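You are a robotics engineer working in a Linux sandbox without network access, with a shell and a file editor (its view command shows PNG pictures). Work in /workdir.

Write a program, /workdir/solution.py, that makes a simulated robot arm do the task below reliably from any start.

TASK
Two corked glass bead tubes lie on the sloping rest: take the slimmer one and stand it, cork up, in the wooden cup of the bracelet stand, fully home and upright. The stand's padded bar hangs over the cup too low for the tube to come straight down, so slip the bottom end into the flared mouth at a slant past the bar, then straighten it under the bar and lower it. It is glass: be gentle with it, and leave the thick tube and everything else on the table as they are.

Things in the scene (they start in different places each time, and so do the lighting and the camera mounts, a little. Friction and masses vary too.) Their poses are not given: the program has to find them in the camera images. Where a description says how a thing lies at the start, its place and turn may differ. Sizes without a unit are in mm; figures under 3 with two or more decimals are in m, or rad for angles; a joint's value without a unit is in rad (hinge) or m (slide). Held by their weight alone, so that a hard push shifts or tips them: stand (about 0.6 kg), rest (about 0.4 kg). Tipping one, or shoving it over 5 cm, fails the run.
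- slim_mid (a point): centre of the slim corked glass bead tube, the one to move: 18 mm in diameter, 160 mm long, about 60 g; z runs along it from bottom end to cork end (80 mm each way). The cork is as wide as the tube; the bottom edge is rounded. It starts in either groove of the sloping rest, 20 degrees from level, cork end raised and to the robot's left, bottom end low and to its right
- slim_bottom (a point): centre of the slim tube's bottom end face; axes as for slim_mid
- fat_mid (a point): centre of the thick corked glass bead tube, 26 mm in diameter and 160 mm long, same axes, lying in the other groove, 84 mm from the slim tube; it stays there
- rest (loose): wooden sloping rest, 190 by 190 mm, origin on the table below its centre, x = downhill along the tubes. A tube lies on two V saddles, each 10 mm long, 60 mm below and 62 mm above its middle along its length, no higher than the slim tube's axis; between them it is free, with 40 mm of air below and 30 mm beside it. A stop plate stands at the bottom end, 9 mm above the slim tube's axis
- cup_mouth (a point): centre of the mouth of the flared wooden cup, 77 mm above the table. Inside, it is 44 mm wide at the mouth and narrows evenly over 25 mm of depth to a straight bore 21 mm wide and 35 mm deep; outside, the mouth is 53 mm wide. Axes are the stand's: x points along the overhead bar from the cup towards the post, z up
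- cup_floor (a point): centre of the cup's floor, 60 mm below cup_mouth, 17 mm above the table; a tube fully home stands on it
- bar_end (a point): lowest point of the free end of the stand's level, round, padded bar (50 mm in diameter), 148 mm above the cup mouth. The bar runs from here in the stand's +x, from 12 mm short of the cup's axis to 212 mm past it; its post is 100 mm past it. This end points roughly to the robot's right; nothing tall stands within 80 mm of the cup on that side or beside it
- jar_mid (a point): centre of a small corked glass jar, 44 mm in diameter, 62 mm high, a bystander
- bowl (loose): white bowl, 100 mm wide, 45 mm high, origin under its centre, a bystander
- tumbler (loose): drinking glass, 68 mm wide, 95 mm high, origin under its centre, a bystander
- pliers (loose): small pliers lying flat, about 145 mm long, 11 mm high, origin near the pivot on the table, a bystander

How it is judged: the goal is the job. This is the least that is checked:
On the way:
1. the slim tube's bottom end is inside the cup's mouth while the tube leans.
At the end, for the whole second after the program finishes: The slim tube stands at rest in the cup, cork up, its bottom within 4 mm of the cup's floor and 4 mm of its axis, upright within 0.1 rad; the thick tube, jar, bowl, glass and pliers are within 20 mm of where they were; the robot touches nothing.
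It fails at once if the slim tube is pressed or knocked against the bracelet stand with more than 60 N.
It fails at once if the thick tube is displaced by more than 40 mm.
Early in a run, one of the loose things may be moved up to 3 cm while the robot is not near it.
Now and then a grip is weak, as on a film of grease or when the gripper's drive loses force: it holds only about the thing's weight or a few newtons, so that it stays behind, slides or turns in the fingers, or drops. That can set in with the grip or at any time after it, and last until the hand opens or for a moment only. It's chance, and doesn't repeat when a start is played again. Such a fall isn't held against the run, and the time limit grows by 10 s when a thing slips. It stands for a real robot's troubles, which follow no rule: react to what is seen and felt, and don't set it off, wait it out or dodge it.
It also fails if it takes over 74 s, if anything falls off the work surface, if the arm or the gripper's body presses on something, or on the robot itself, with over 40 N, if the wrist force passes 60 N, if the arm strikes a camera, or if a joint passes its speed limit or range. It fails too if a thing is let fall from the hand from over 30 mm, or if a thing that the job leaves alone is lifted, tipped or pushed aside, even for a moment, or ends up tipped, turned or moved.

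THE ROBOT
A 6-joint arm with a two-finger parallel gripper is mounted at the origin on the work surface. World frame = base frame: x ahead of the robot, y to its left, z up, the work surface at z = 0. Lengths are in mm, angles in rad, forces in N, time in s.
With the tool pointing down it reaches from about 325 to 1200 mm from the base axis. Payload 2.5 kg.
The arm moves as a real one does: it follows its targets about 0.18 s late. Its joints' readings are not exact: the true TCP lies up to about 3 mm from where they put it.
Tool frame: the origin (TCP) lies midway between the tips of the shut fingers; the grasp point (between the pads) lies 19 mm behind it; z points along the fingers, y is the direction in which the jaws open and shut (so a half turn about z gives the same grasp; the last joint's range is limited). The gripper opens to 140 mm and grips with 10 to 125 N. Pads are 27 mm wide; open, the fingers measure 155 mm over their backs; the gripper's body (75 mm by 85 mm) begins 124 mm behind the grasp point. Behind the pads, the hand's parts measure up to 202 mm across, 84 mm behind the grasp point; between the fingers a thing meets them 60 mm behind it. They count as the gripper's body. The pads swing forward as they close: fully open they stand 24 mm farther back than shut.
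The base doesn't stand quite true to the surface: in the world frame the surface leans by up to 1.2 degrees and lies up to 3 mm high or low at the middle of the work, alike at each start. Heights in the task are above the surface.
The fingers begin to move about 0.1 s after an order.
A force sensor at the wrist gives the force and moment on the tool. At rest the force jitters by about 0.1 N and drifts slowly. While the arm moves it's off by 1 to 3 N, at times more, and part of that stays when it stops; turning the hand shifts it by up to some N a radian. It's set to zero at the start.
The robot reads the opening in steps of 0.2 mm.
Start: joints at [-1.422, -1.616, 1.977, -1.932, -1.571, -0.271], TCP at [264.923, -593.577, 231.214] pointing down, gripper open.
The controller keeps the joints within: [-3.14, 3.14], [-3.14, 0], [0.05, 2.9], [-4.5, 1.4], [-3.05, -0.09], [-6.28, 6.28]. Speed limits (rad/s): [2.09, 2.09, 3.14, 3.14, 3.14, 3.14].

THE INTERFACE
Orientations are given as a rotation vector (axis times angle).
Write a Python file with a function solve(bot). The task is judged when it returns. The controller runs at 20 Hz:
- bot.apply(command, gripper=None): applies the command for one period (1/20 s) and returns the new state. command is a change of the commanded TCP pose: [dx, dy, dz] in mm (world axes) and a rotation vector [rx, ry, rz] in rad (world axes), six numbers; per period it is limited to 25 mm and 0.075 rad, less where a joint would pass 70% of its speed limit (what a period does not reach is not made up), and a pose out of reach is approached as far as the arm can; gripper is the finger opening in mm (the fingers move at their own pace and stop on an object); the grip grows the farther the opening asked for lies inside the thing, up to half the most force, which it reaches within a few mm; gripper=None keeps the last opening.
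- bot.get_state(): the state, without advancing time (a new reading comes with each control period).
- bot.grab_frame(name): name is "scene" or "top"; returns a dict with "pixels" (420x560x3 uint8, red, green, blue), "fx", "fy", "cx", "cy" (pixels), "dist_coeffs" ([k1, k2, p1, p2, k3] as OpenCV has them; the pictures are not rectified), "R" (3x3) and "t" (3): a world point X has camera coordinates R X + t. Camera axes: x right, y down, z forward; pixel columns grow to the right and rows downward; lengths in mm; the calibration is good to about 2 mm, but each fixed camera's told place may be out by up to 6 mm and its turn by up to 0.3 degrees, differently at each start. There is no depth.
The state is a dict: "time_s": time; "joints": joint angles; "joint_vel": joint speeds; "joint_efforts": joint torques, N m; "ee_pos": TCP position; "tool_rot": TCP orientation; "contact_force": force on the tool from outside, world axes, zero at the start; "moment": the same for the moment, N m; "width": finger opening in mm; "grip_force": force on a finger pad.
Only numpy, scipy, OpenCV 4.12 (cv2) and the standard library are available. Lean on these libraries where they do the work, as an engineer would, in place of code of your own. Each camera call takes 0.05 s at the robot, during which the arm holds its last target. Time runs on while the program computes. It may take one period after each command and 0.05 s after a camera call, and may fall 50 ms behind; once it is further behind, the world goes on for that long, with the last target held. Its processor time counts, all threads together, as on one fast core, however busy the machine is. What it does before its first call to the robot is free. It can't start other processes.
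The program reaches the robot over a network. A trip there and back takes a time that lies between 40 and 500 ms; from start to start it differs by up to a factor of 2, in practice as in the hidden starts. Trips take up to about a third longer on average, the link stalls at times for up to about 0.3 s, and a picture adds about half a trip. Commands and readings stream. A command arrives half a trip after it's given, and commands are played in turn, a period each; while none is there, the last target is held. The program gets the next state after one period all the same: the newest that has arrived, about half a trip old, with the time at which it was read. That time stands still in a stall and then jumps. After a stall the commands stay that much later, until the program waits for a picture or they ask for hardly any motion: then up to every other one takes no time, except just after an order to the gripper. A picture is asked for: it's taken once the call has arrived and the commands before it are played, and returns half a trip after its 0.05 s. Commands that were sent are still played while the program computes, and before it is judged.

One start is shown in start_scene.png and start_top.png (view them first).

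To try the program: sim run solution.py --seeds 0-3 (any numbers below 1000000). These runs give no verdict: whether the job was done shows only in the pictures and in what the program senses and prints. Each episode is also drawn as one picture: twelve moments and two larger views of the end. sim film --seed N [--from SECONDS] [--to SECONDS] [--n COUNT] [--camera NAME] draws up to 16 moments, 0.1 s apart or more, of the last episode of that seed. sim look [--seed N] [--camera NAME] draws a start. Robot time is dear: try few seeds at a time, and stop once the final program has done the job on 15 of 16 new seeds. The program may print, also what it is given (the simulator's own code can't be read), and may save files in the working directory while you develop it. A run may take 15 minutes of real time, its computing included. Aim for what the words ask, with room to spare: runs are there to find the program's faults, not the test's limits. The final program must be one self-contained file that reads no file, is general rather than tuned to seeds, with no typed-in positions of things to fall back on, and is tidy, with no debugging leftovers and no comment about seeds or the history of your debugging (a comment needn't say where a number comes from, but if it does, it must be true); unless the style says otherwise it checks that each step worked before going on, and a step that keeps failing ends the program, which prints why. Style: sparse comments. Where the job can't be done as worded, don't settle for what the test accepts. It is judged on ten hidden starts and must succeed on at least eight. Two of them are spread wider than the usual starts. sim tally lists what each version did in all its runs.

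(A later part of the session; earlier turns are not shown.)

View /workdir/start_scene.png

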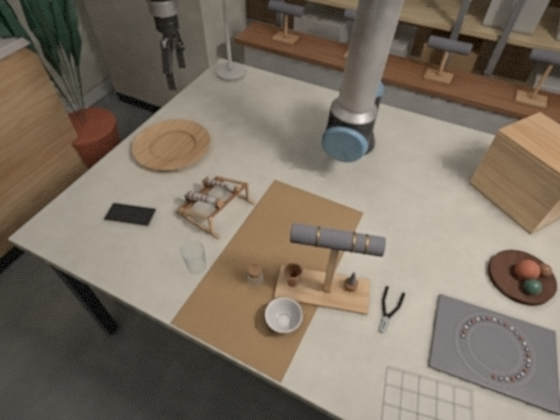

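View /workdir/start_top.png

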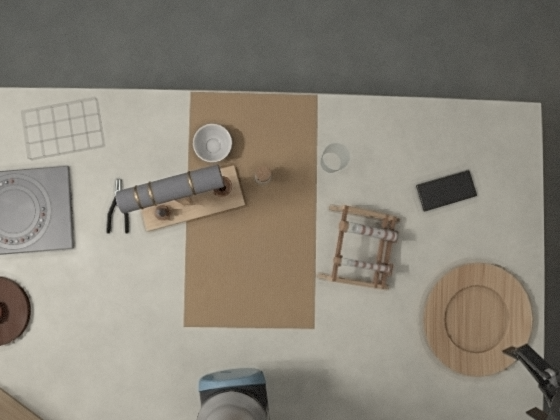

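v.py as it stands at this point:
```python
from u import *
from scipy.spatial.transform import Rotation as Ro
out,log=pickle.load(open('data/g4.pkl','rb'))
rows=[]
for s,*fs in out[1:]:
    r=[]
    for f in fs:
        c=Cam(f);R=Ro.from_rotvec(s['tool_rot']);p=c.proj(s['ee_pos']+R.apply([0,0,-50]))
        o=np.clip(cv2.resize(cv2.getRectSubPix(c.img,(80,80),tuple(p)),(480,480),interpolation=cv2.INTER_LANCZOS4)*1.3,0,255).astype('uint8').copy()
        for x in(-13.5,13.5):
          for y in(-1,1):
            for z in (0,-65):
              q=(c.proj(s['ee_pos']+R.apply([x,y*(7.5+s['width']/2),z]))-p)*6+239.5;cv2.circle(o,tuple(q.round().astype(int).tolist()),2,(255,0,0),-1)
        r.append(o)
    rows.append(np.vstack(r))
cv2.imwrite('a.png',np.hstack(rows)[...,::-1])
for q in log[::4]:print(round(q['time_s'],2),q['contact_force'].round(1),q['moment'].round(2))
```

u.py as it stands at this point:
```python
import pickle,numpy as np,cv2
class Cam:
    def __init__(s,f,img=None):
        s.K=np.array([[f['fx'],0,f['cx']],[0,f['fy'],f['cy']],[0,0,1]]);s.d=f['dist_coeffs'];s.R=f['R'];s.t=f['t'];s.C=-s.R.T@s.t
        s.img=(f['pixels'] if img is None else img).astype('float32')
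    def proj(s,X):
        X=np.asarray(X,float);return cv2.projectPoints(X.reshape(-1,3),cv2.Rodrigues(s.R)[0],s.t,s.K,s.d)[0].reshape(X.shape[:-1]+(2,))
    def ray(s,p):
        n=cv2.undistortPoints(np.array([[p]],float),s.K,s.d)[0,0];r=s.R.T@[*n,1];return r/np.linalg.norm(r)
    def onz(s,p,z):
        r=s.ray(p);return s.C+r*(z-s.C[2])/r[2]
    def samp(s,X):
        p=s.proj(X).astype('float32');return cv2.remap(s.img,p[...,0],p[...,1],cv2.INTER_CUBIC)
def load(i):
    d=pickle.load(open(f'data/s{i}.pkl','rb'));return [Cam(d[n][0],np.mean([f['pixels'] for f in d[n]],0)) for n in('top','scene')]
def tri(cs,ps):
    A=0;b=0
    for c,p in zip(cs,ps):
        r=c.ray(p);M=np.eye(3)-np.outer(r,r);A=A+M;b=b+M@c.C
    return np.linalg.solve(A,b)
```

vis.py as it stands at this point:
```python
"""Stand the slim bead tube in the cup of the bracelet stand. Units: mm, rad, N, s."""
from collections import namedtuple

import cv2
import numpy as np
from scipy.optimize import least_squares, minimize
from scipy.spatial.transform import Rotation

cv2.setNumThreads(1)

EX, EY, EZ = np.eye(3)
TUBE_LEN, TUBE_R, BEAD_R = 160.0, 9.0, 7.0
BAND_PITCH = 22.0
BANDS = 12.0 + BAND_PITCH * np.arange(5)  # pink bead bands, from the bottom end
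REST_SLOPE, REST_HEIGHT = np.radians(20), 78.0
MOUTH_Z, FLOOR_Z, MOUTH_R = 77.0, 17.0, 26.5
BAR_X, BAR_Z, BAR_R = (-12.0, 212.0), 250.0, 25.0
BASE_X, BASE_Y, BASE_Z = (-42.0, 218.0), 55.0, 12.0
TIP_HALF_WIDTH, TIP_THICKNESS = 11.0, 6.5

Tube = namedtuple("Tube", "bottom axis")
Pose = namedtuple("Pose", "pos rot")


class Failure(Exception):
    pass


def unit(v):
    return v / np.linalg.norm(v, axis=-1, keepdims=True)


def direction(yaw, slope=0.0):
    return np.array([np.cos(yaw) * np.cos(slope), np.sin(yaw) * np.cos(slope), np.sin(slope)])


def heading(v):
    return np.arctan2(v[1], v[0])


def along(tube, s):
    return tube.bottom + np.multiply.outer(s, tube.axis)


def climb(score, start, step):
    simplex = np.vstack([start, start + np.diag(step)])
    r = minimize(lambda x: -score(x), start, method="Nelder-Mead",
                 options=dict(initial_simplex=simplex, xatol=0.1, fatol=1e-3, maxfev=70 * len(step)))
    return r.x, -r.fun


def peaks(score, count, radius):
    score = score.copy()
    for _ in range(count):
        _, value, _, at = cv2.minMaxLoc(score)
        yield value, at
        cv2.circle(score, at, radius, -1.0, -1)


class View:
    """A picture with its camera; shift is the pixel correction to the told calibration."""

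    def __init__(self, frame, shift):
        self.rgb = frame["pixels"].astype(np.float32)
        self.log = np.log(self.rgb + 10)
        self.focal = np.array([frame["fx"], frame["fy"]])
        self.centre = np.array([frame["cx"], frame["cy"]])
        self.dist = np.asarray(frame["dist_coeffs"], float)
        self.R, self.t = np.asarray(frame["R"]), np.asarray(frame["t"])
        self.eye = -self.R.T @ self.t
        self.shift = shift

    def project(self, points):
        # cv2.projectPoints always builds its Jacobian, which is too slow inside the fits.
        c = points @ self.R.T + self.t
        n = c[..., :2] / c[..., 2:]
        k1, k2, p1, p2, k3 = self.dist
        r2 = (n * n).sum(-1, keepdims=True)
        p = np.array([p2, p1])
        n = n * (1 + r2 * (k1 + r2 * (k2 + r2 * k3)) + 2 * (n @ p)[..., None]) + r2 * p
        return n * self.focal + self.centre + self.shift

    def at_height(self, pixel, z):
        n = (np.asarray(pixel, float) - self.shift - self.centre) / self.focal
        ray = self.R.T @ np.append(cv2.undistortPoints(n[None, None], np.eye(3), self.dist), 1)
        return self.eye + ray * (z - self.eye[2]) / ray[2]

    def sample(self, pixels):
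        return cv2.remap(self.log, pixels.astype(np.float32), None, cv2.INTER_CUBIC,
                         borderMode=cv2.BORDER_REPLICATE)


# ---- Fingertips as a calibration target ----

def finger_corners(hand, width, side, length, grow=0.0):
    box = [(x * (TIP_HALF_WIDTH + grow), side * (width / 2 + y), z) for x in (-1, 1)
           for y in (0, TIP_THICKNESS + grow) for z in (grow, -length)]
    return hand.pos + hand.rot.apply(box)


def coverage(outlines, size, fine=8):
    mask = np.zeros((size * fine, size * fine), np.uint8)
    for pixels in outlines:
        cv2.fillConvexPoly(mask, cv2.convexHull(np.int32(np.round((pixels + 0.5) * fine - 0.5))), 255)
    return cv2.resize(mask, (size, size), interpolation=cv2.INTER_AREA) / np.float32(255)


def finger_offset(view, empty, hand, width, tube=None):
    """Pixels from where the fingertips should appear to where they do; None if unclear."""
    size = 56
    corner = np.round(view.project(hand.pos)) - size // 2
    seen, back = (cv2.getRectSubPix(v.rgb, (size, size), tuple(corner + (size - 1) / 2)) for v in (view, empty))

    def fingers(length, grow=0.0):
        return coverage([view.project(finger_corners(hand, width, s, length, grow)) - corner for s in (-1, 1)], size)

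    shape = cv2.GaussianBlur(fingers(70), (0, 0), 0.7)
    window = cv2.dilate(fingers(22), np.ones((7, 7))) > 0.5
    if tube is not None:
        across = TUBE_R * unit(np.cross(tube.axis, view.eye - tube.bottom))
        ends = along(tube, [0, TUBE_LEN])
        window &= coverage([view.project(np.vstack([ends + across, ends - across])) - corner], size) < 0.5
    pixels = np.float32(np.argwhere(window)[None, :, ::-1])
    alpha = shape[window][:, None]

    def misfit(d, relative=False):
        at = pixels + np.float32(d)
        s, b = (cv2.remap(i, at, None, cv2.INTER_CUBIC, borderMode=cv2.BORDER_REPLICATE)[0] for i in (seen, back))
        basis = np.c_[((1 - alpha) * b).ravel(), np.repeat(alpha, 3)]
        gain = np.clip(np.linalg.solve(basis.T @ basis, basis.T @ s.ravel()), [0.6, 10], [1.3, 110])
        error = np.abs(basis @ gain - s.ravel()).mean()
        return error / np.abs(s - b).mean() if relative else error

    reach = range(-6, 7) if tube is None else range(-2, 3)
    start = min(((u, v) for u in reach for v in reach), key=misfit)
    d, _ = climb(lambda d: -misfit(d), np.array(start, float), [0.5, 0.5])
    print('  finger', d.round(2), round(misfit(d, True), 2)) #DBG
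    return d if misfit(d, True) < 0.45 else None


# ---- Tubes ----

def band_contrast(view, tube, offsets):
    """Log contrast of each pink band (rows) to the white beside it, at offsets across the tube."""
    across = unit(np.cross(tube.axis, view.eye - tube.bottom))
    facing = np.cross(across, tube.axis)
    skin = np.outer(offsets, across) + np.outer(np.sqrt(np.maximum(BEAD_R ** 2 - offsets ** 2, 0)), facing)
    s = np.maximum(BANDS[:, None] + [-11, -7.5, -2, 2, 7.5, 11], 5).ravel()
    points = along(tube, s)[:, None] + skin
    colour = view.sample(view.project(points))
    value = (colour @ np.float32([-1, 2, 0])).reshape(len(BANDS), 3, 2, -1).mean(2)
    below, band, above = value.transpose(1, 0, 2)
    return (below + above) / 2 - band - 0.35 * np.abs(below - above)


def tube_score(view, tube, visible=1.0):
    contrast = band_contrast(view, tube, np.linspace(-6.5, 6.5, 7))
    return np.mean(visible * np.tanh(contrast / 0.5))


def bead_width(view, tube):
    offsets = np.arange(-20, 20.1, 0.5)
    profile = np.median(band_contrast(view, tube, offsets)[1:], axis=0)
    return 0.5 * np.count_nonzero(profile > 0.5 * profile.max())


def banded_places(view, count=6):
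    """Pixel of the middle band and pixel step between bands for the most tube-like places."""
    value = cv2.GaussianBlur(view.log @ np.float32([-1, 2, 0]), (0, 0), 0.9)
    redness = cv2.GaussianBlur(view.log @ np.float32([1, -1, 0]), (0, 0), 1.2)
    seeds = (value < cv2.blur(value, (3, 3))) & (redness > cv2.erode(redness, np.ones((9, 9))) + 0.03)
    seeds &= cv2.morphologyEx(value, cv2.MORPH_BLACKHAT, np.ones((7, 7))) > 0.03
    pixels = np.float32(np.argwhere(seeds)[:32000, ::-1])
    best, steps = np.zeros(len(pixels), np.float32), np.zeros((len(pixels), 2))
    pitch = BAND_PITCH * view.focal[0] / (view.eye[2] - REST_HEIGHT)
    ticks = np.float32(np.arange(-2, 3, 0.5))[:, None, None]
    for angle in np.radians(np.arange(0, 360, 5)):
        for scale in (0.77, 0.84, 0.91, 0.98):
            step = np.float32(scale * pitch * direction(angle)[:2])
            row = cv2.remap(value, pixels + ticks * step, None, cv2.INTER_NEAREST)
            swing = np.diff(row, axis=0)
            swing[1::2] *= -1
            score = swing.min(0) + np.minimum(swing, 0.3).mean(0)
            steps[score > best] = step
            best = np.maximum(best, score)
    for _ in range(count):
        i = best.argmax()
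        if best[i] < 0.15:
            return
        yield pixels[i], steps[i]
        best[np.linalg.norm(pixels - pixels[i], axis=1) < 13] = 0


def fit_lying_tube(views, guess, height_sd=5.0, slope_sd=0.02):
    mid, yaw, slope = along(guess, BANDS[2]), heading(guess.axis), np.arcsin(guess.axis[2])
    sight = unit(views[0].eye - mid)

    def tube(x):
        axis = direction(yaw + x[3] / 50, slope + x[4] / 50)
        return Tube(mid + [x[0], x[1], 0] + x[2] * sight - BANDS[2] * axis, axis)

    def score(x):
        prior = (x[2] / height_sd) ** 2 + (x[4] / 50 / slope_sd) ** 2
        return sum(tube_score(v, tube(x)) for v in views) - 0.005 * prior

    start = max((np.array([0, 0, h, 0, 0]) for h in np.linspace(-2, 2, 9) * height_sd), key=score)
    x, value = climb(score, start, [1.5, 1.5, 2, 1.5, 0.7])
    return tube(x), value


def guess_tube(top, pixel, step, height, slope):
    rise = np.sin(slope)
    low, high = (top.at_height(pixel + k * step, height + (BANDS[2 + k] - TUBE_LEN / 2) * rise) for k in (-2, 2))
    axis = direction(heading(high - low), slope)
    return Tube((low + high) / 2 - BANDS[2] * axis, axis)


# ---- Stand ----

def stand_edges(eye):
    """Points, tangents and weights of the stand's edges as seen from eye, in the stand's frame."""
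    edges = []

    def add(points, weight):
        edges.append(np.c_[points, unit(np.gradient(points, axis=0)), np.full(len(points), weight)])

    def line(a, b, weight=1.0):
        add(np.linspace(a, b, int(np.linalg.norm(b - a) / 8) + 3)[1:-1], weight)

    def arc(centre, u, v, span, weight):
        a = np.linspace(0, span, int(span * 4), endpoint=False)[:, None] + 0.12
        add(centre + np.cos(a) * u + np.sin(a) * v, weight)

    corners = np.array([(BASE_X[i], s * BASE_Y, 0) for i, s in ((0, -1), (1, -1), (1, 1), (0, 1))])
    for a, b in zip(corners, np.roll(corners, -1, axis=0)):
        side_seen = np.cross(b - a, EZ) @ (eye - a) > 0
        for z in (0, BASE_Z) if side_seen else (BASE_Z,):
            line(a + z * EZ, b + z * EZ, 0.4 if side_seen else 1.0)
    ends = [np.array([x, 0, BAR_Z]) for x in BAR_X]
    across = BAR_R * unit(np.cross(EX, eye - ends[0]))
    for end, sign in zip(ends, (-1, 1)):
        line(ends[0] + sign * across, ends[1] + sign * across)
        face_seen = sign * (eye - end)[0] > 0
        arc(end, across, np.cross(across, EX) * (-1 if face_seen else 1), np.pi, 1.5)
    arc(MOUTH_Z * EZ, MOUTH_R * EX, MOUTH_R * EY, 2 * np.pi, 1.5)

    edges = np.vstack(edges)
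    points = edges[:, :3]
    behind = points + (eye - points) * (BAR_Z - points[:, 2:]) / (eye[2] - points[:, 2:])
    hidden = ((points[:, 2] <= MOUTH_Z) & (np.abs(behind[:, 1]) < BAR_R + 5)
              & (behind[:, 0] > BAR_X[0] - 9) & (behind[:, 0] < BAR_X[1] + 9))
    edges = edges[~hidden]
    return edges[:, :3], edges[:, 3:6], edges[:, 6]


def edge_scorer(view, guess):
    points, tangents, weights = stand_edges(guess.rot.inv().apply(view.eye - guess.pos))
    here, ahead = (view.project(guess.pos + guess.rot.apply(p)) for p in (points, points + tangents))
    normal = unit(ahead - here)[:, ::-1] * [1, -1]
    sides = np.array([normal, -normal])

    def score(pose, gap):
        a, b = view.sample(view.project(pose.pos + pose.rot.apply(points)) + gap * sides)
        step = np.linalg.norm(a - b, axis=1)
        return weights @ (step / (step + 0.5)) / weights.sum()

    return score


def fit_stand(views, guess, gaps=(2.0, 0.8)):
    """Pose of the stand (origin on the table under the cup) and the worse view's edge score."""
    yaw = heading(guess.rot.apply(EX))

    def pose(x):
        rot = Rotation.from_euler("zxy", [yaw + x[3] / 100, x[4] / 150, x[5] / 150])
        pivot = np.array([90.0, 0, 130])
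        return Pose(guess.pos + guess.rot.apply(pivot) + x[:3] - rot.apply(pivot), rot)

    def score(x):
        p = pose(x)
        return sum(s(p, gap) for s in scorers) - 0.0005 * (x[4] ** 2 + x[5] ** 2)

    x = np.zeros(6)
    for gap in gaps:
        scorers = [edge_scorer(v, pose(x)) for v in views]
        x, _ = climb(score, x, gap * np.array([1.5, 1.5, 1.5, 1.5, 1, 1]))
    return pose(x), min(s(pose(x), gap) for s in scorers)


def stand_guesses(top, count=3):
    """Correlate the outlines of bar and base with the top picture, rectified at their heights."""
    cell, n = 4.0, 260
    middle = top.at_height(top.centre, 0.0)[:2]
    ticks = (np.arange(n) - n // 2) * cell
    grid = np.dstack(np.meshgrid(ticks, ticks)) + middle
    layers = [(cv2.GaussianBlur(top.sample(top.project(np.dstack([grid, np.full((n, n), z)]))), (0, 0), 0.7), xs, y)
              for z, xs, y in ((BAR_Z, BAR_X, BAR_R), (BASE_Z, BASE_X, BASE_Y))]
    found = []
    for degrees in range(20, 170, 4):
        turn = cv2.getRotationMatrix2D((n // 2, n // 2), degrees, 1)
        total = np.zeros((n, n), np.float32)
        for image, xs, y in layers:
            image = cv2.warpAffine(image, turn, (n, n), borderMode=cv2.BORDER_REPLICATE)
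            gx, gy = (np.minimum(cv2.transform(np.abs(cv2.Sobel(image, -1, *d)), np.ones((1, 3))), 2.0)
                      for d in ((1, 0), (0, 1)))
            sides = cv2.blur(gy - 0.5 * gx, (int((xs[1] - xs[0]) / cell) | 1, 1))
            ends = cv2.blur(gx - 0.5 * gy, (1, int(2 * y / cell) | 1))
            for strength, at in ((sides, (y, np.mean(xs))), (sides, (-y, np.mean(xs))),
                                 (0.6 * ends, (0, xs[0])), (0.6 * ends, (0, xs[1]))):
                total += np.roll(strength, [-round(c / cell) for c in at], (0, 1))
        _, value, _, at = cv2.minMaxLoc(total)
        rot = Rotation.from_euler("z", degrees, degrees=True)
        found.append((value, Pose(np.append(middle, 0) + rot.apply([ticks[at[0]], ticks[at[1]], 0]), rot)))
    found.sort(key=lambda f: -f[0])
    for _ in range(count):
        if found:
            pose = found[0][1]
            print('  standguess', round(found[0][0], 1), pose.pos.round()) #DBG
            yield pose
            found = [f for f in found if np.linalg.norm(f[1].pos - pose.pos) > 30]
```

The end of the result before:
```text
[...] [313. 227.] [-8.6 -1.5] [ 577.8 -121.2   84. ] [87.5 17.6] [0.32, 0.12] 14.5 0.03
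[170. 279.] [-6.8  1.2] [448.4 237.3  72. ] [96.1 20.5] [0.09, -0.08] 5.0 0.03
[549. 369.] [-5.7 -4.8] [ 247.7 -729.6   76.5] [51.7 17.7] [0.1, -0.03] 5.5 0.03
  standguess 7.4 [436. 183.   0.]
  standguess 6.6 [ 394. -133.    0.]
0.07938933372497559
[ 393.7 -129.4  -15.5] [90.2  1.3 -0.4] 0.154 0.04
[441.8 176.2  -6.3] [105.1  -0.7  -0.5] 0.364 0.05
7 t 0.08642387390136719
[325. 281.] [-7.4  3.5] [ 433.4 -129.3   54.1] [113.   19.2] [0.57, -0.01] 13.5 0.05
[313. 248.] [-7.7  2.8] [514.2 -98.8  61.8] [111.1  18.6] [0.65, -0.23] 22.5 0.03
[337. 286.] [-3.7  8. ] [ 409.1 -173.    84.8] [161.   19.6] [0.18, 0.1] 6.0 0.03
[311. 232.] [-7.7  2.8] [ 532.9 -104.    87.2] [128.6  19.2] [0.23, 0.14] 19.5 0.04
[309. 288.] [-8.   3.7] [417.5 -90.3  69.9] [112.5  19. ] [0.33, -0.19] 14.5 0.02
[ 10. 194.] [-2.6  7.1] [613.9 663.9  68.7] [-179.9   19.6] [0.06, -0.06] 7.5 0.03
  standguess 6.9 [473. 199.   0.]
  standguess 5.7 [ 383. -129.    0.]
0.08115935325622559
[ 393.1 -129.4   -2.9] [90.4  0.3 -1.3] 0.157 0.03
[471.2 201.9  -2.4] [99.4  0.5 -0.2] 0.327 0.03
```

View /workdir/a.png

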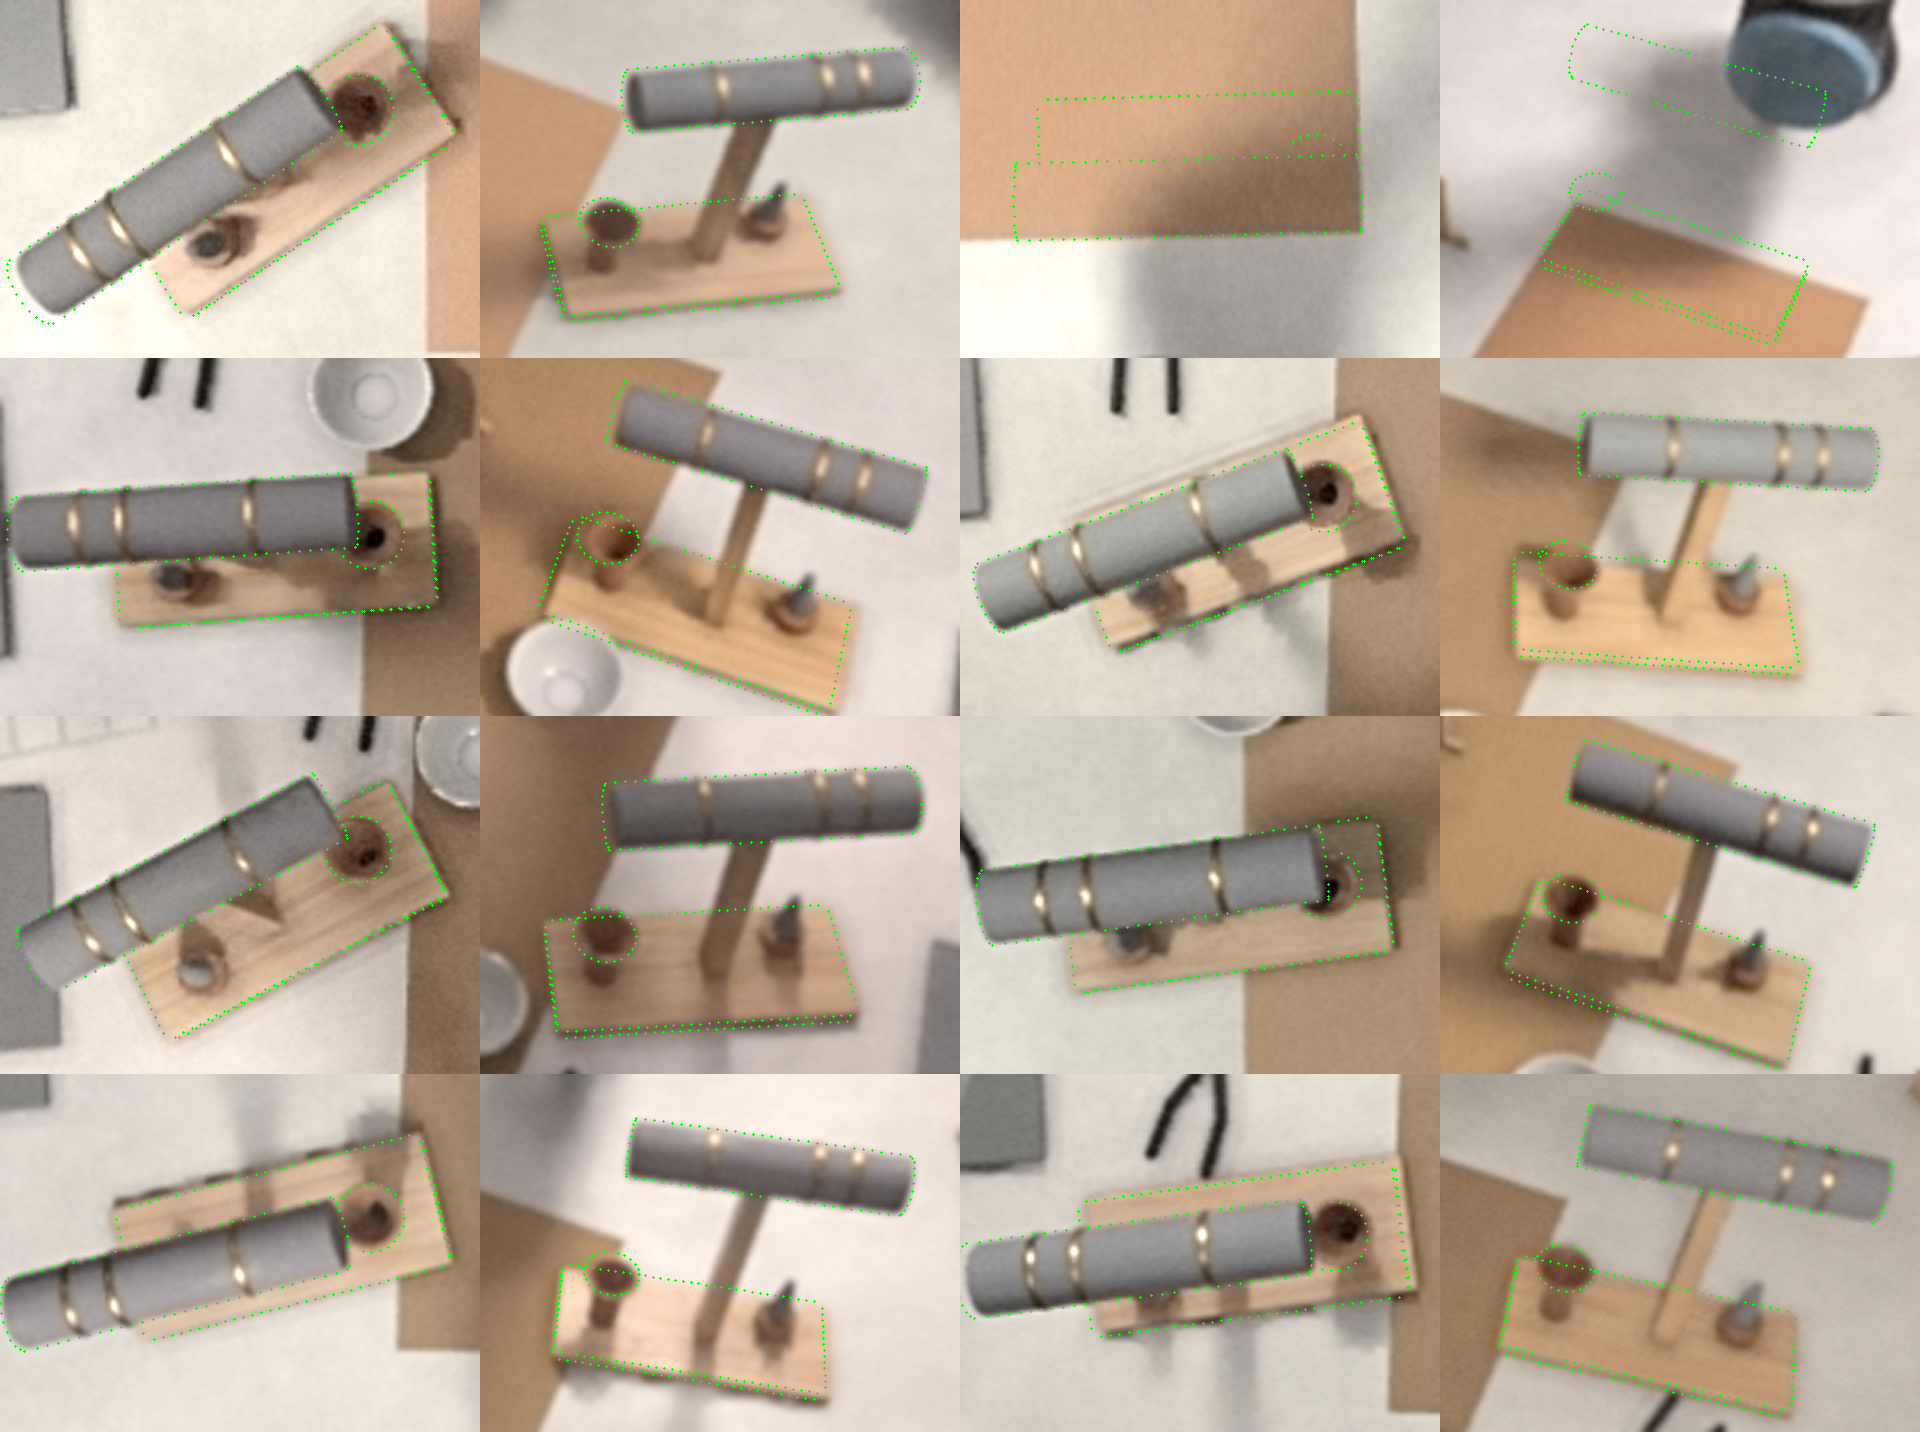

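```bash
cd /workdir; cat > t2.py <<'E'
import vis
from vis import *
import pickle,time
np.set_printoptions(precision=2,suppress=True)
out,log=pickle.load(open('data/g4.pkl','rb'))
E=[View(f,np.zeros(2)) for f in out[0][1:]]
for vis.TIP_HALF_WIDTH,vis.TIP_THICKNESS in((11,5),(13.5,5),(13.5,6),(13.5,7.5)):
  print(vis.TIP_HALF_WIDTH,vis.TIP_THICKNESS)
  for k in(0,1):
   for j in (1,2,4,3)[:3+k]:
        s,*fs=out[j];finger_offset(View(fs[k],np.zeros(2)),E[k],Pose(s['ee_pos'],Rotation.from_rotvec(s['tool_rot'])),s['width'])
VV=[];ims=[]
for i,c in enumerate([(305,228),(397,246),(308,225),(395,228),(380,257),(338,235),(322,246),(312,266)]):
    d=pickle.load(open(f'data/s{i}.pkl','rb'));V=[View(dict(d[n][0],pixels=np.mean([f['pixels'] for f in d[n]],0)),np.zeros(2)) for n in('top','scene')]
    ims.append(np.clip(cv2.resize(cv2.getRectSubPix(V[0].rgb,(96,96),c),(480,480),interpolation=cv2.INTER_CUBIC)*1.25,0,255).astype('uint8'))
    P,_=max((fit_stand(V,g) for g in stand_guesses(V[0])),key=lambda f:f[1])
    x=np.zeros(7)
    def pose(x):return Pose(P.pos+x[:3],Rotation.from_rotvec(x[3:6]/150)*P.rot)
    for gap in(2,1.2,.8,.8):
        S=[edge_scorer(v,pose(x)) for v in V]
        def sc(x):
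            V[1].shift=np.array([x[6]/3,0]);return sum(s(pose(x),gap) for s in S)
        x,v=climb(sc,x,np.ones(7)*gap*2)
    sc(x);P=pose(x);print(i,P.pos,P.rot.as_euler('zxy',True),x[6],v);VV.append((V,P))
cv2.imwrite('a.png',np.vstack([np.hstack(ims[:4]),np.hstack(ims[4:])])[...,::-1])
ims=[]
for k in(0,1):
  r=[]
  for z in(12,77,250):
    g=np.dstack(np.meshgrid(np.arange(-70,250,.5),np.arange(-80,80,.5))+(np.full((320,640),z),))
    o=np.mean([V[k].sample(V[k].project(P.pos+g@P.rot.as_matrix().T)) for V,P in VV],0)
    from scipy.signal import find_peaks
    for nm,pr,o0 in(('x',o[150:170].mean(0) if z>12 else o[[80,90,230,240]].mean(0),-70),('y',o[:,130:150].mean(1) if z==77 else o[:,160:500].mean(1),-80)):
        gr=np.linalg.norm(np.gradient(pr,axis=0),axis=1);pk=find_peaks(gr,prominence=.012)[0];print(k,z,nm,pk*.5+o0,gr[pk])
    o=np.clip((np.exp(o)-10)*1.3,0,255).astype('uint8');o[::20,::20]=0;cv2.circle(o,(140,160),53,(0,255,0));r.append(o)
  ims.append(np.vstack(r))
cv2.imwrite('b.png',np.hstack(ims)[...,::-1])
E
OMP_NUM_THREADS=1 python3 t2.py | grep -v standg
```

View /workdir/a.png

View /workdir/b.png

```text
11 5
  finger [-5.16  2.63] 0.46
  finger [-0.75  3.15] 0.47
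  finger [-1.03  1.49] 0.42
  finger [ 0.45 -1.16] 0.18
  finger [ 1.29 -0.37] 0.26
  finger [ 0.47 -1.09] 0.23
  finger [ 1.04 -1.07] 0.3
13.5 5
  finger [-1.73  2.18] 0.4
  finger [-1.06  2.27] 0.45
  finger [-1.01  1.46] 0.44
  finger [ 0.41 -1.21] 0.13
  finger [ 1.11 -0.19] 0.28
  finger [ 0.51 -1.03] 0.21
  finger [ 0.89 -1.4 ] 0.31
13.5 6
  finger [-1.91  2.37] 0.32
  finger [-1.09  2.12] 0.42
  finger [-1.13  1.45] 0.4
  finger [ 0.33 -1.24] 0.13
  finger [ 0.94 -0.16] 0.29
  finger [ 0.4  -1.02] 0.23
  finger [ 0.96 -1.89] 0.32
13.5 7.5
  finger [-1.27  2.12] 0.3
  finger [-1.18  2.02] 0.43
  finger [-0.99  1.46] 0.47
  finger [ 0.55 -1.58] 0.18
  finger [ 0.38 -0.29] 0.33
  finger [ 0.24 -1.01] 0.27
  finger [ 0.96 -1.94] 0.32
0 [530.92 208.22  15.58] [123.45   0.03  -0.68] 4.934583250517792 0.7618302580727496
1 [644.42 227.55  -5.01] [124.24   0.5   -1.25] -11.434342740890662 0.8290098256521481
2 [630.92 156.8    2.99] [94.83  0.16 -0.69] 7.052747272652901 0.8529764536124427
3 [544.67 161.9   -4.03] [111.88  -0.48   0.36] 2.186978288759947 0.7501519960168146
4 [682.93 199.44   3.06] [118.56   1.13  -0.8 ] 3.0461964917158264 0.7759487238443166
5 [613.16  95.8    0.52] [96.73  0.61 -0.81] -0.9372875933081157 0.8389019093245197
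6 [441.88 176.12  -6.32] [105.15  -0.73  -0.53] -0.7403041332830957 0.7978302188564657
7 [472.36 195.89  -3.63] [99.47  0.09 -0.3 ] 6.79778548751847 0.7087251031610831
0 12 x [-49.  -43.5  22.  107.  116.5 218.  222.5] [0.06 0.13 0.01 0.01 0.01 0.02 0.02]
0 12 y [-62.5 -20.5  25.5  38.   50.   58.5] [0.03 0.02 0.02 0.02 0.03 0.03]
0 77 x [-58.  -47.5 -26.  -19.5 -10.5   2.    9.   19.5  79.   85.5  99.5 107.
 180.5 185.  193.  198.  213.5 221.  228.  234.  247. ] [0.02 0.04 0.06 0.05 0.14 0.09 0.04 0.04 0.02 0.02 0.02 0.02 0.02 0.02
 0.02 0.02 0.02 0.02 0.02 0.02 0.02]
0 77 y [-59.5 -45.  -41.  -25.5  -5.    3.5  10.   14.5  21.5  54.5  61.   70. ] [0.02 0.02 0.02 0.06 0.06 0.02 0.07 0.08 0.06 0.02 0.02 0.02]
0 250 x [-63.5 -55.  -44.5 -20.  -13.   -7.5  53.   57.5  61.5 144.5 148.  175.5
 179.  221.  228. ] [0.03 0.03 0.04 0.02 0.04 0.12 0.03 0.08 0.05 0.09 0.07 0.05 0.06 0.02
 0.02]
0 250 y [-25.  -20.5  19.5  24.5] [0.16 0.04 0.03 0.09]
1 12 x [-51.  -43.   -4.5  41.  189.5 220.5] [0.02 0.05 0.02 0.02 0.02 0.02]
1 12 y [-62.  -54.5  53. ] [0.02 0.03 0.02]
1 77 x [-60.  -18.5  21.   88.  117.  143.  168. ] [0.02 0.03 0.09 0.03 0.02 0.02 0.04]
1 77 y [-49.5 -20.5 -10.5  19.5] [0.02 0.06 0.02 0.06]
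1 250 x [-15.5  -5.5  51.  139.  177.  219. ] [0.06 0.03 0.02 0.01 0.01 0.04]
1 250 y [-28.5 -20.5  30.5] [0.08 0.02 0.03]
```

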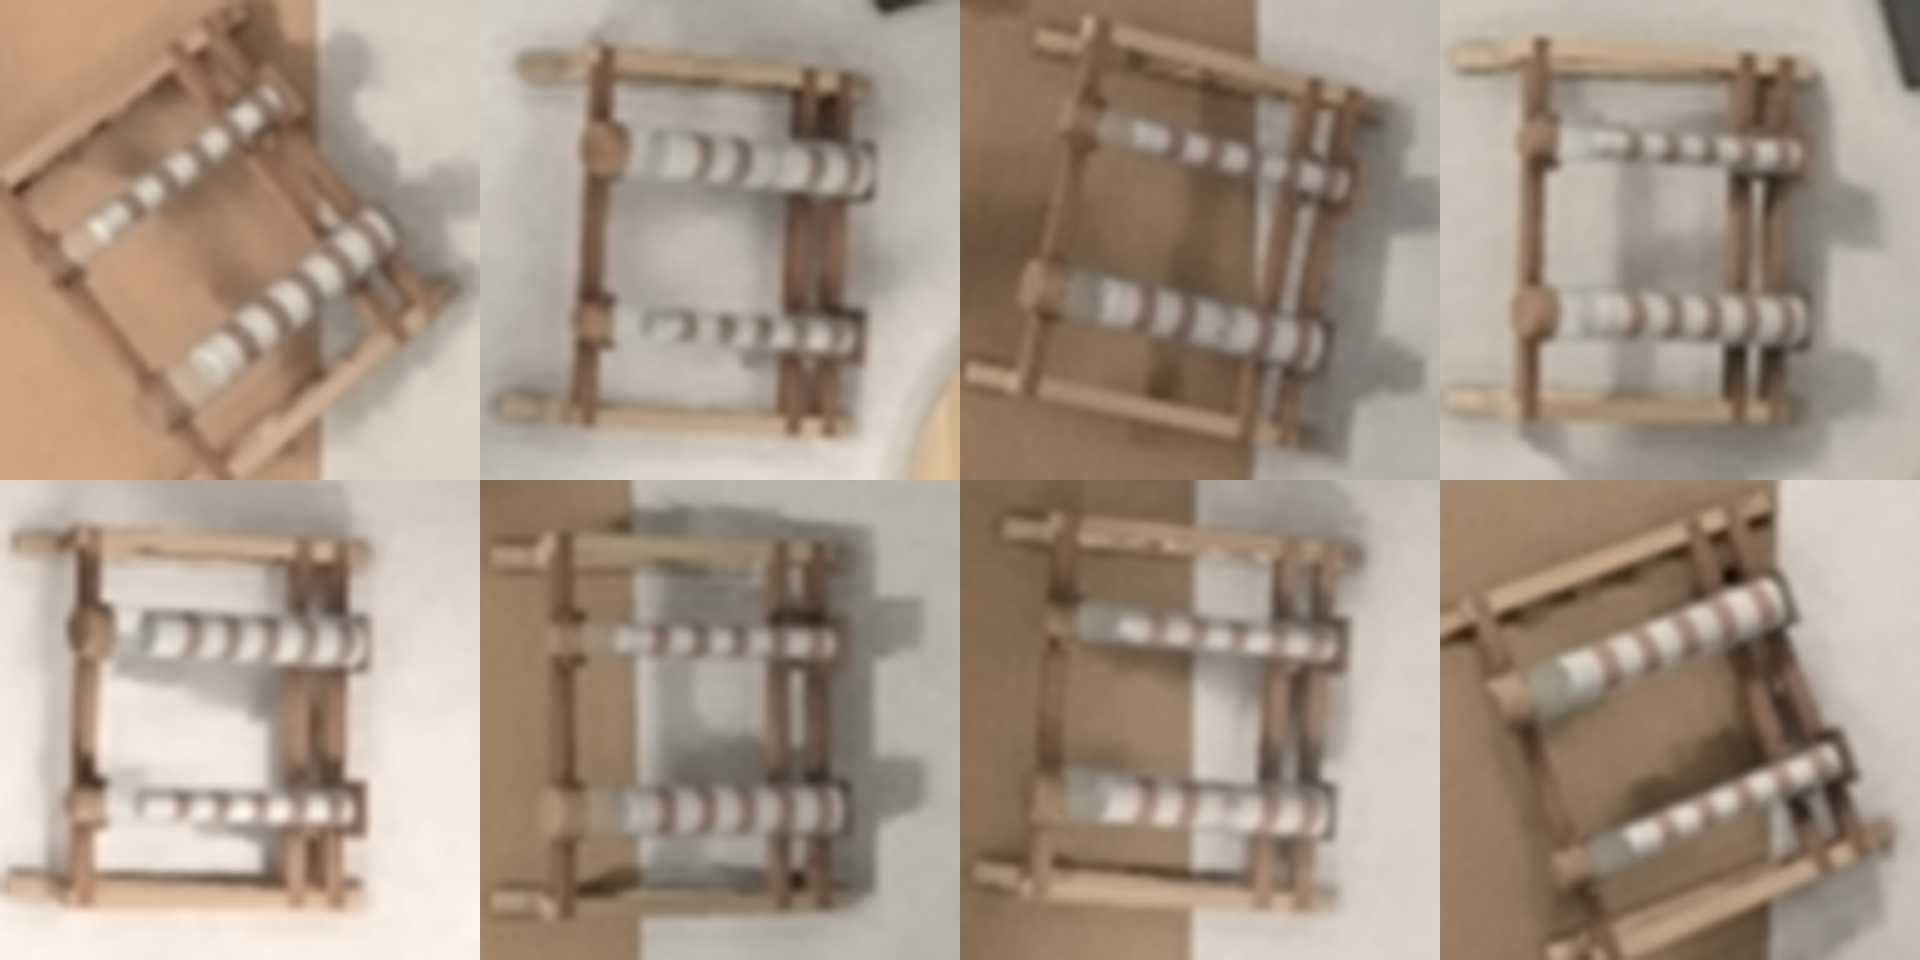

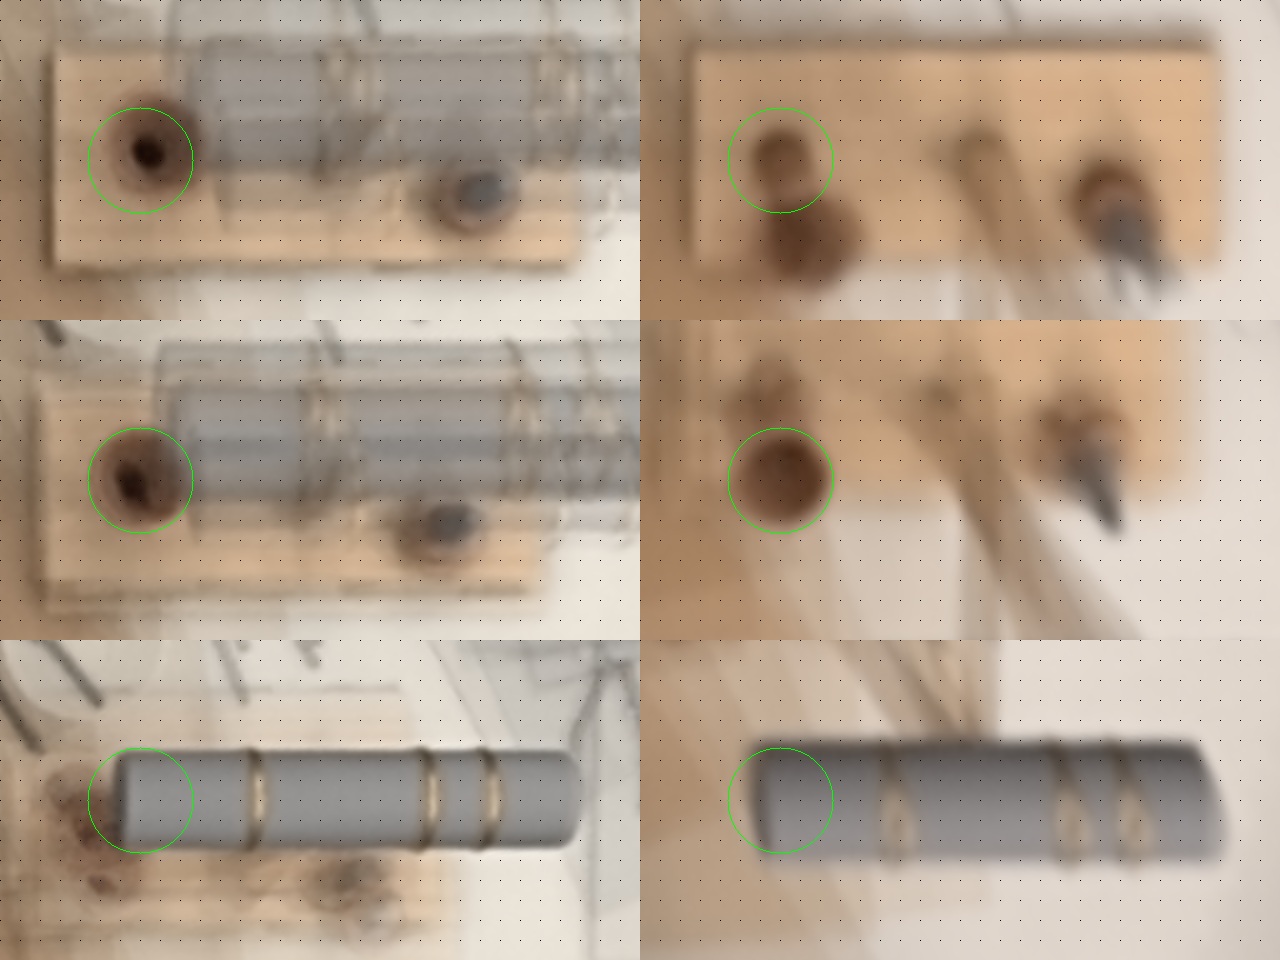

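```bash
cd /workdir; python3 - <<'E'
s=open('vis.py').read()
def rep(a,b):
    global s
    assert a in s,a
    s=s.replace(a,b)
def cut(a,b,new):
    global s
    i=s.index(a);j=s.index(b,i);s=s[:i]+new+s[j:]
rep("11.0, 6.5","13.5, 6.5")
rep("(-42.0, 218.0)","(-45.0, 215.0)")
rep("least_squares, minimize","minimize")
cut("def peaks","class View","")
cut("    def sample","# ---- Fingertips",'''
def sample(image, pixels):
    return cv2.remap(image, pixels.astype(np.float32), None, cv2.INTER_CUBIC, borderMode=cv2.BORDER_REPLICATE)


''')
rep("colour = view.sample(","colour = sample(view.log, ")
rep("top.sample(","sample(top.log, ")
rep("a, b = view.sample(","a, b = sample(view.rgb, ")
rep("    sides = np.array([normal, -normal])\n","    sides = np.array([normal, -normal])\n    light = sample(view.rgb, here[None]).mean()\n")
rep("step = np.linalg.norm(a - b, axis=1)","step = np.linalg.norm((a - b) @ COLOUR_STRETCH, axis=1) / light")
rep("Tube = named","COLOUR_STRETCH = np.float32(2.5 * np.eye(3) - 0.5)  # weights hue above brightness, against shadows\n\nTube = named")
rep('''        face_seen = sign * (eye - end)[0] > 0
        arc(end, across, np.cross(across, EX) * (-1 if face_seen else 1), np.pi, 1.5)
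    arc(MOUTH_Z * EZ, MOUTH_R * EX, MOUTH_R * EY, 2 * np.pi, 1.5)
''','''        face_seen = sign * (eye - end)[0] > 0
        for half in (1, -1) if face_seen else (1,):
            arc(end, 0.93 * across, 0.93 * half * np.cross(across, EX), np.pi, 0.6 if face_seen else 1.2)
    for radius in MOUTH_RADII:
        arc(MOUTH_Z * EZ, radius * EX, radius * EY, 2 * np.pi, 1.5)
''')
rep("MOUTH_R = 77.0, 17.0, 26.5","MOUTH_RADII = 77.0, 17.0, (22.0, 26.5)")
cut("def banded_places","def fit_lying",'''def likeness(view, tube):
    """How well the colours along the axis match, 0 to 1; tells the ends apart and counts the bands."""
    whites = np.append(BANDS + BAND_PITCH / 2, 5)
    s = np.r_[whites, BANDS, 149, 155, 130, 137]
    facing = unit(np.cross(np.cross(tube.axis, view.eye - tube.bottom), tube.axis))
    colour = sample(view.log, view.project(along(tube, s) + BEAD_R * facing)[None])[0]
    colour -= np.median(colour[:6], axis=0)
    light, warmth = colour[:, 1], colour[:, 0] - colour[:, 2]
    kinds = np.repeat([(0, 0.25, 0), (-0.38, 0.3, 0.13), (-0.45, 0.35, 0.3), (-0.2, 0.6, 0.04)], [6, 5, 2, 2], axis=0)
    return np.exp(-((light - kinds[:, 0]) / kinds[:, 1]) ** 2 - ((warmth - kinds[:, 2]) / 0.14) ** 2).mean()


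def banded_places(view, count=8):
    """Pixel of a band and pixel step between bands for the most tube-like places."""
    value = cv2.GaussianBlur(view.log @ np.float32([-1, 2, 0]), (0, 0), 0.9)
    redness = cv2.GaussianBlur(view.log @ np.float32([1, -1, 0]), (0, 0), 1.2)
    dips = (value < cv2.blur(value, (3, 3))) & (redness > cv2.erode(redness, np.ones((9, 9))) + 0.03)
    dips &= cv2.morphologyEx(value, cv2.MORPH_BLACKHAT, np.ones((7, 7))) > 0.03
    pixels = np.float32(np.argwhere(dips)[:32000, ::-1])
    best, steps = np.zeros(len(pixels), np.float32), np.zeros((len(pixels), 2))
    pitch = BAND_PITCH * view.focal[0] / (view.eye[2] - REST_HEIGHT)
    ticks = np.float32(np.arange(-2, 2.5, 0.5))[:, None, None]
    both = np.dstack([value, -8 * redness])
    for angle in np.radians(np.arange(0, 180, 5)):
        for scale in (0.77, 0.84, 0.91, 0.98):
            step = np.float32(scale * pitch * direction(angle)[:2])
            swing = np.diff(cv2.remap(both, pixels + ticks * step, None, cv2.INTER_NEAREST), axis=0)
            swing[1::2] *= -1
            swing = np.minimum(swing[..., 0], swing[..., 1])
            score = np.minimum(np.minimum(swing[::2], swing[1::2]), 0.35).mean(0)
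            steps[score > best] = step
            best = np.maximum(best, score)
    for _ in range(count):
        i = best.argmax()
        if best[i] < 0.08:
            return
        yield pixels[i], steps[i]
        best[np.linalg.norm(pixels - pixels[i], axis=1) < 13] = 0


''')
rep('''# ---- Stand ----''','''def find_tubes(top, height, slope, height_sd=0.5, slope_sd=0.02):
    """Tubes seen from above, taken to lie at about this height and slope; best first."""
    found = []
    for pixel, step in banded_places(top):
        for way in (step, -step):
            tube, _ = fit_lying_tube([top], guess_tube(top, pixel, way, height, slope), height_sd, slope_sd)
            ends = top.project(along(tube, BANDS[[1, 3]]))
            way = (ends[1] - ends[0]) / 2
            tube = max((guess_tube(top, ends.mean(0) + k * way, way, height, slope) for k in range(-2, 3)),
                       key=lambda t: likeness(top, t))
            tube, score = fit_lying_tube([top], tube, height_sd, slope_sd)
            if score > 0.2 and likeness(top, tube) > 0.55:
                found.append((score + 2 * likeness(top, tube), tube))
    tubes = []
    for _, tube in sorted(found, key=lambda f: -f[0]):
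        if not any(overlap(tube, other) for other in tubes):
            tubes.append(tube)
    return tubes


def overlap(a, b):
    return np.linalg.norm(along(a, BANDS)[:, None, :2] - along(b, BANDS)[:, :2], axis=2).min() < 18


# ---- Stand ----''')
rep("            print('  standguess', round(found[0][0], 1), pose.pos.round()) #DBG\n","")
open('vis.py','w').write(s)
E
cat > t1.py <<'E'
from vis import *
import pickle,time
np.set_printoptions(precision=1,suppress=True)
for i in range(8):
    d=pickle.load(open(f'data/s{i}.pkl','rb'));V=[View(d[n][0],np.zeros(2)) for n in('top','scene')]
    t=time.time();T=find_tubes(V[0],REST_HEIGHT,REST_SLOPE);print(i,'t',time.time()-t)
    for tb in T:
        print(along(tb,80),np.degrees([heading(tb.axis),np.arcsin(tb.axis[2])]),round(float(tube_score(V[0],tb)),2),likeness(V[0],tb).round(2),bead_width(V[0],tb))
E
export OMP_NUM_THREADS=1; python3 t1.py
sed -i 's/^for vis.TIP_HALF.*/for _ in ():/; s/V\[k\].sample(/sample(V[k].rgb,/; s/(np.exp(o)-10)/o/; s/prominence=.012/prominence=1.5/' t2.py; python3 t2.py
```

View /workdir/b.png

```text
0 t 0.4919455051422119
[ 536.2 -135.6   77.8] [127.5  19.4] 0.75 0.93 21.5
[600.8 -82.9  78. ] [127.9  20. ] 0.68 0.91 13.5
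1 t 0.2205648422241211
[ 474.9 -331.9   78.1] [85.6 20.2] 0.54 0.89 13.0
[ 558.8 -344.3   77.9] [85.3 19.9] 0.53 0.88 20.0
2 t 0.49830079078674316
[ 629.4 -134.9   77.9] [79.5 19.8] 0.66 0.9 14.0
[ 546.7 -121.6   77.8] [79.9 19.6] 0.63 0.89 22.0
3 t 0.31141114234924316
[ 520.5 -316.6   77.6] [89.8 19.3] 0.67 0.92 20.5
[ 604.8 -313.4   78. ] [88.9 20.1] 0.56 0.9 13.0
4 t 0.45891475677490234
[ 548.6 -282.    78. ] [89.  19.8] 0.65 0.93 21.0
[ 464.1 -275.6   78.1] [88.8 20.3] 0.57 0.92 12.5
5 t 0.44669151306152344
[ 497.4 -189.3   78.1] [90.3 20.1] 0.68 0.92 22.0
[ 580.9 -187.7   78.1] [89.1 20.2] 0.6 0.88 13.5
6 t 0.4422006607055664
[ 491.8 -159.2   77.8] [85.7 19.5] 0.58 0.96 22.5
[ 575.5 -163.    77.9] [86.4 19.8] 0.51 0.94 13.0
7 t 0.49964404106140137
[511.9 -98.3  77.8] [113.   19.5] 0.66 0.93 22.5
[ 433.7 -127.9   78. ] [112.9  20.1] 0.59 0.94 13.5
[377.6 -30.9  78.2] [67.1 20.5] 0.2 0.59 11.5
[522.7 -33.7  77.8] [179.4  19.6] 0.24 0.57 10.0
0 [529.47 211.07  12.06] [123.47   1.84   0.5 ] 3.6581290253654126 0.8338888045968671
1 [642.54 228.79  -5.49] [124.12   1.09  -0.68] -10.395035001005699 0.900470225136107
2 [631.42 159.78   3.04] [95.02  0.77 -0.7 ] 6.177163662599861 0.8786484385139219
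3 [550.91 166.23  -3.38] [111.25   0.62  -1.38] 2.7315989860735703 0.8149503808900642
4 [681.63 200.51   2.65] [118.45   1.1   -0.67] 3.693395220630939 0.8679177224767114
5 [612.54  99.37   0.59] [96.8   0.75 -0.64] -3.822504576756655 0.9315691952988714
6 [442.49 180.99 -10.65] [104.78   0.44  -0.84] -0.9309717633060164 0.8917630246709091
7 [477.07 198.51  -1.79] [99.36  0.74 -1.34] 6.853135966315054 0.8422580337870706
0 12 x [-52.  -45.5 113.5 118.  218.5] [ 5.   11.73  1.79  1.77  3.53]
0 12 y [-58.5 -51.5 -19.   14.5  60.5] [3.9  2.32 1.96 2.03 3.81]
0 77 x [-60.  -50.  -27.  -21.5 -13.   -2.   18.   76.   98.5 191.5 210. ] [1.86 4.1  5.37 4.75 7.47 3.38 2.91 2.13 2.36 1.75 2.34]
0 77 y [-59.  -45.  -26.5 -20.5  -4.   10.5  21.   56.5] [1.98 2.16 5.2  7.18 2.75 3.5  6.67 3.07]
0 250 x [-66.5 -44.5 -11.5  -7.   57.5  60.5  64.  144.  148.  174.5 179.  221.
 229.  246. ] [3.9  2.38 3.98 9.45 9.72 7.21 3.07 6.82 3.02 6.75 5.1  5.48 2.33 2.86]
0 250 y [-25.  -20.   24.5  71.5] [20.08  3.19 10.98  1.87]
1 12 x [-52.5 -45.  189.  220. ] [2.01 5.26 2.46 2.3 ]
1 12 y [-62.5 -54.5  55.5] [4.18 4.59 1.9 ]
1 77 x [-20.5  22.   85.5 115.  140.5 165.5] [3.36 7.2  3.08 2.11 2.08 4.28]
1 77 y [-51.5 -19.   22. ] [1.63 5.21 5.69]
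1 250 x [-13.   -6.   51.5  59.  138.5 169.5 176.5 219. ] [6.81 2.16 2.23 2.47 2.38 2.49 2.21 5.62]
1 250 y [-29.5  30.5] [8.71 4.41]
```

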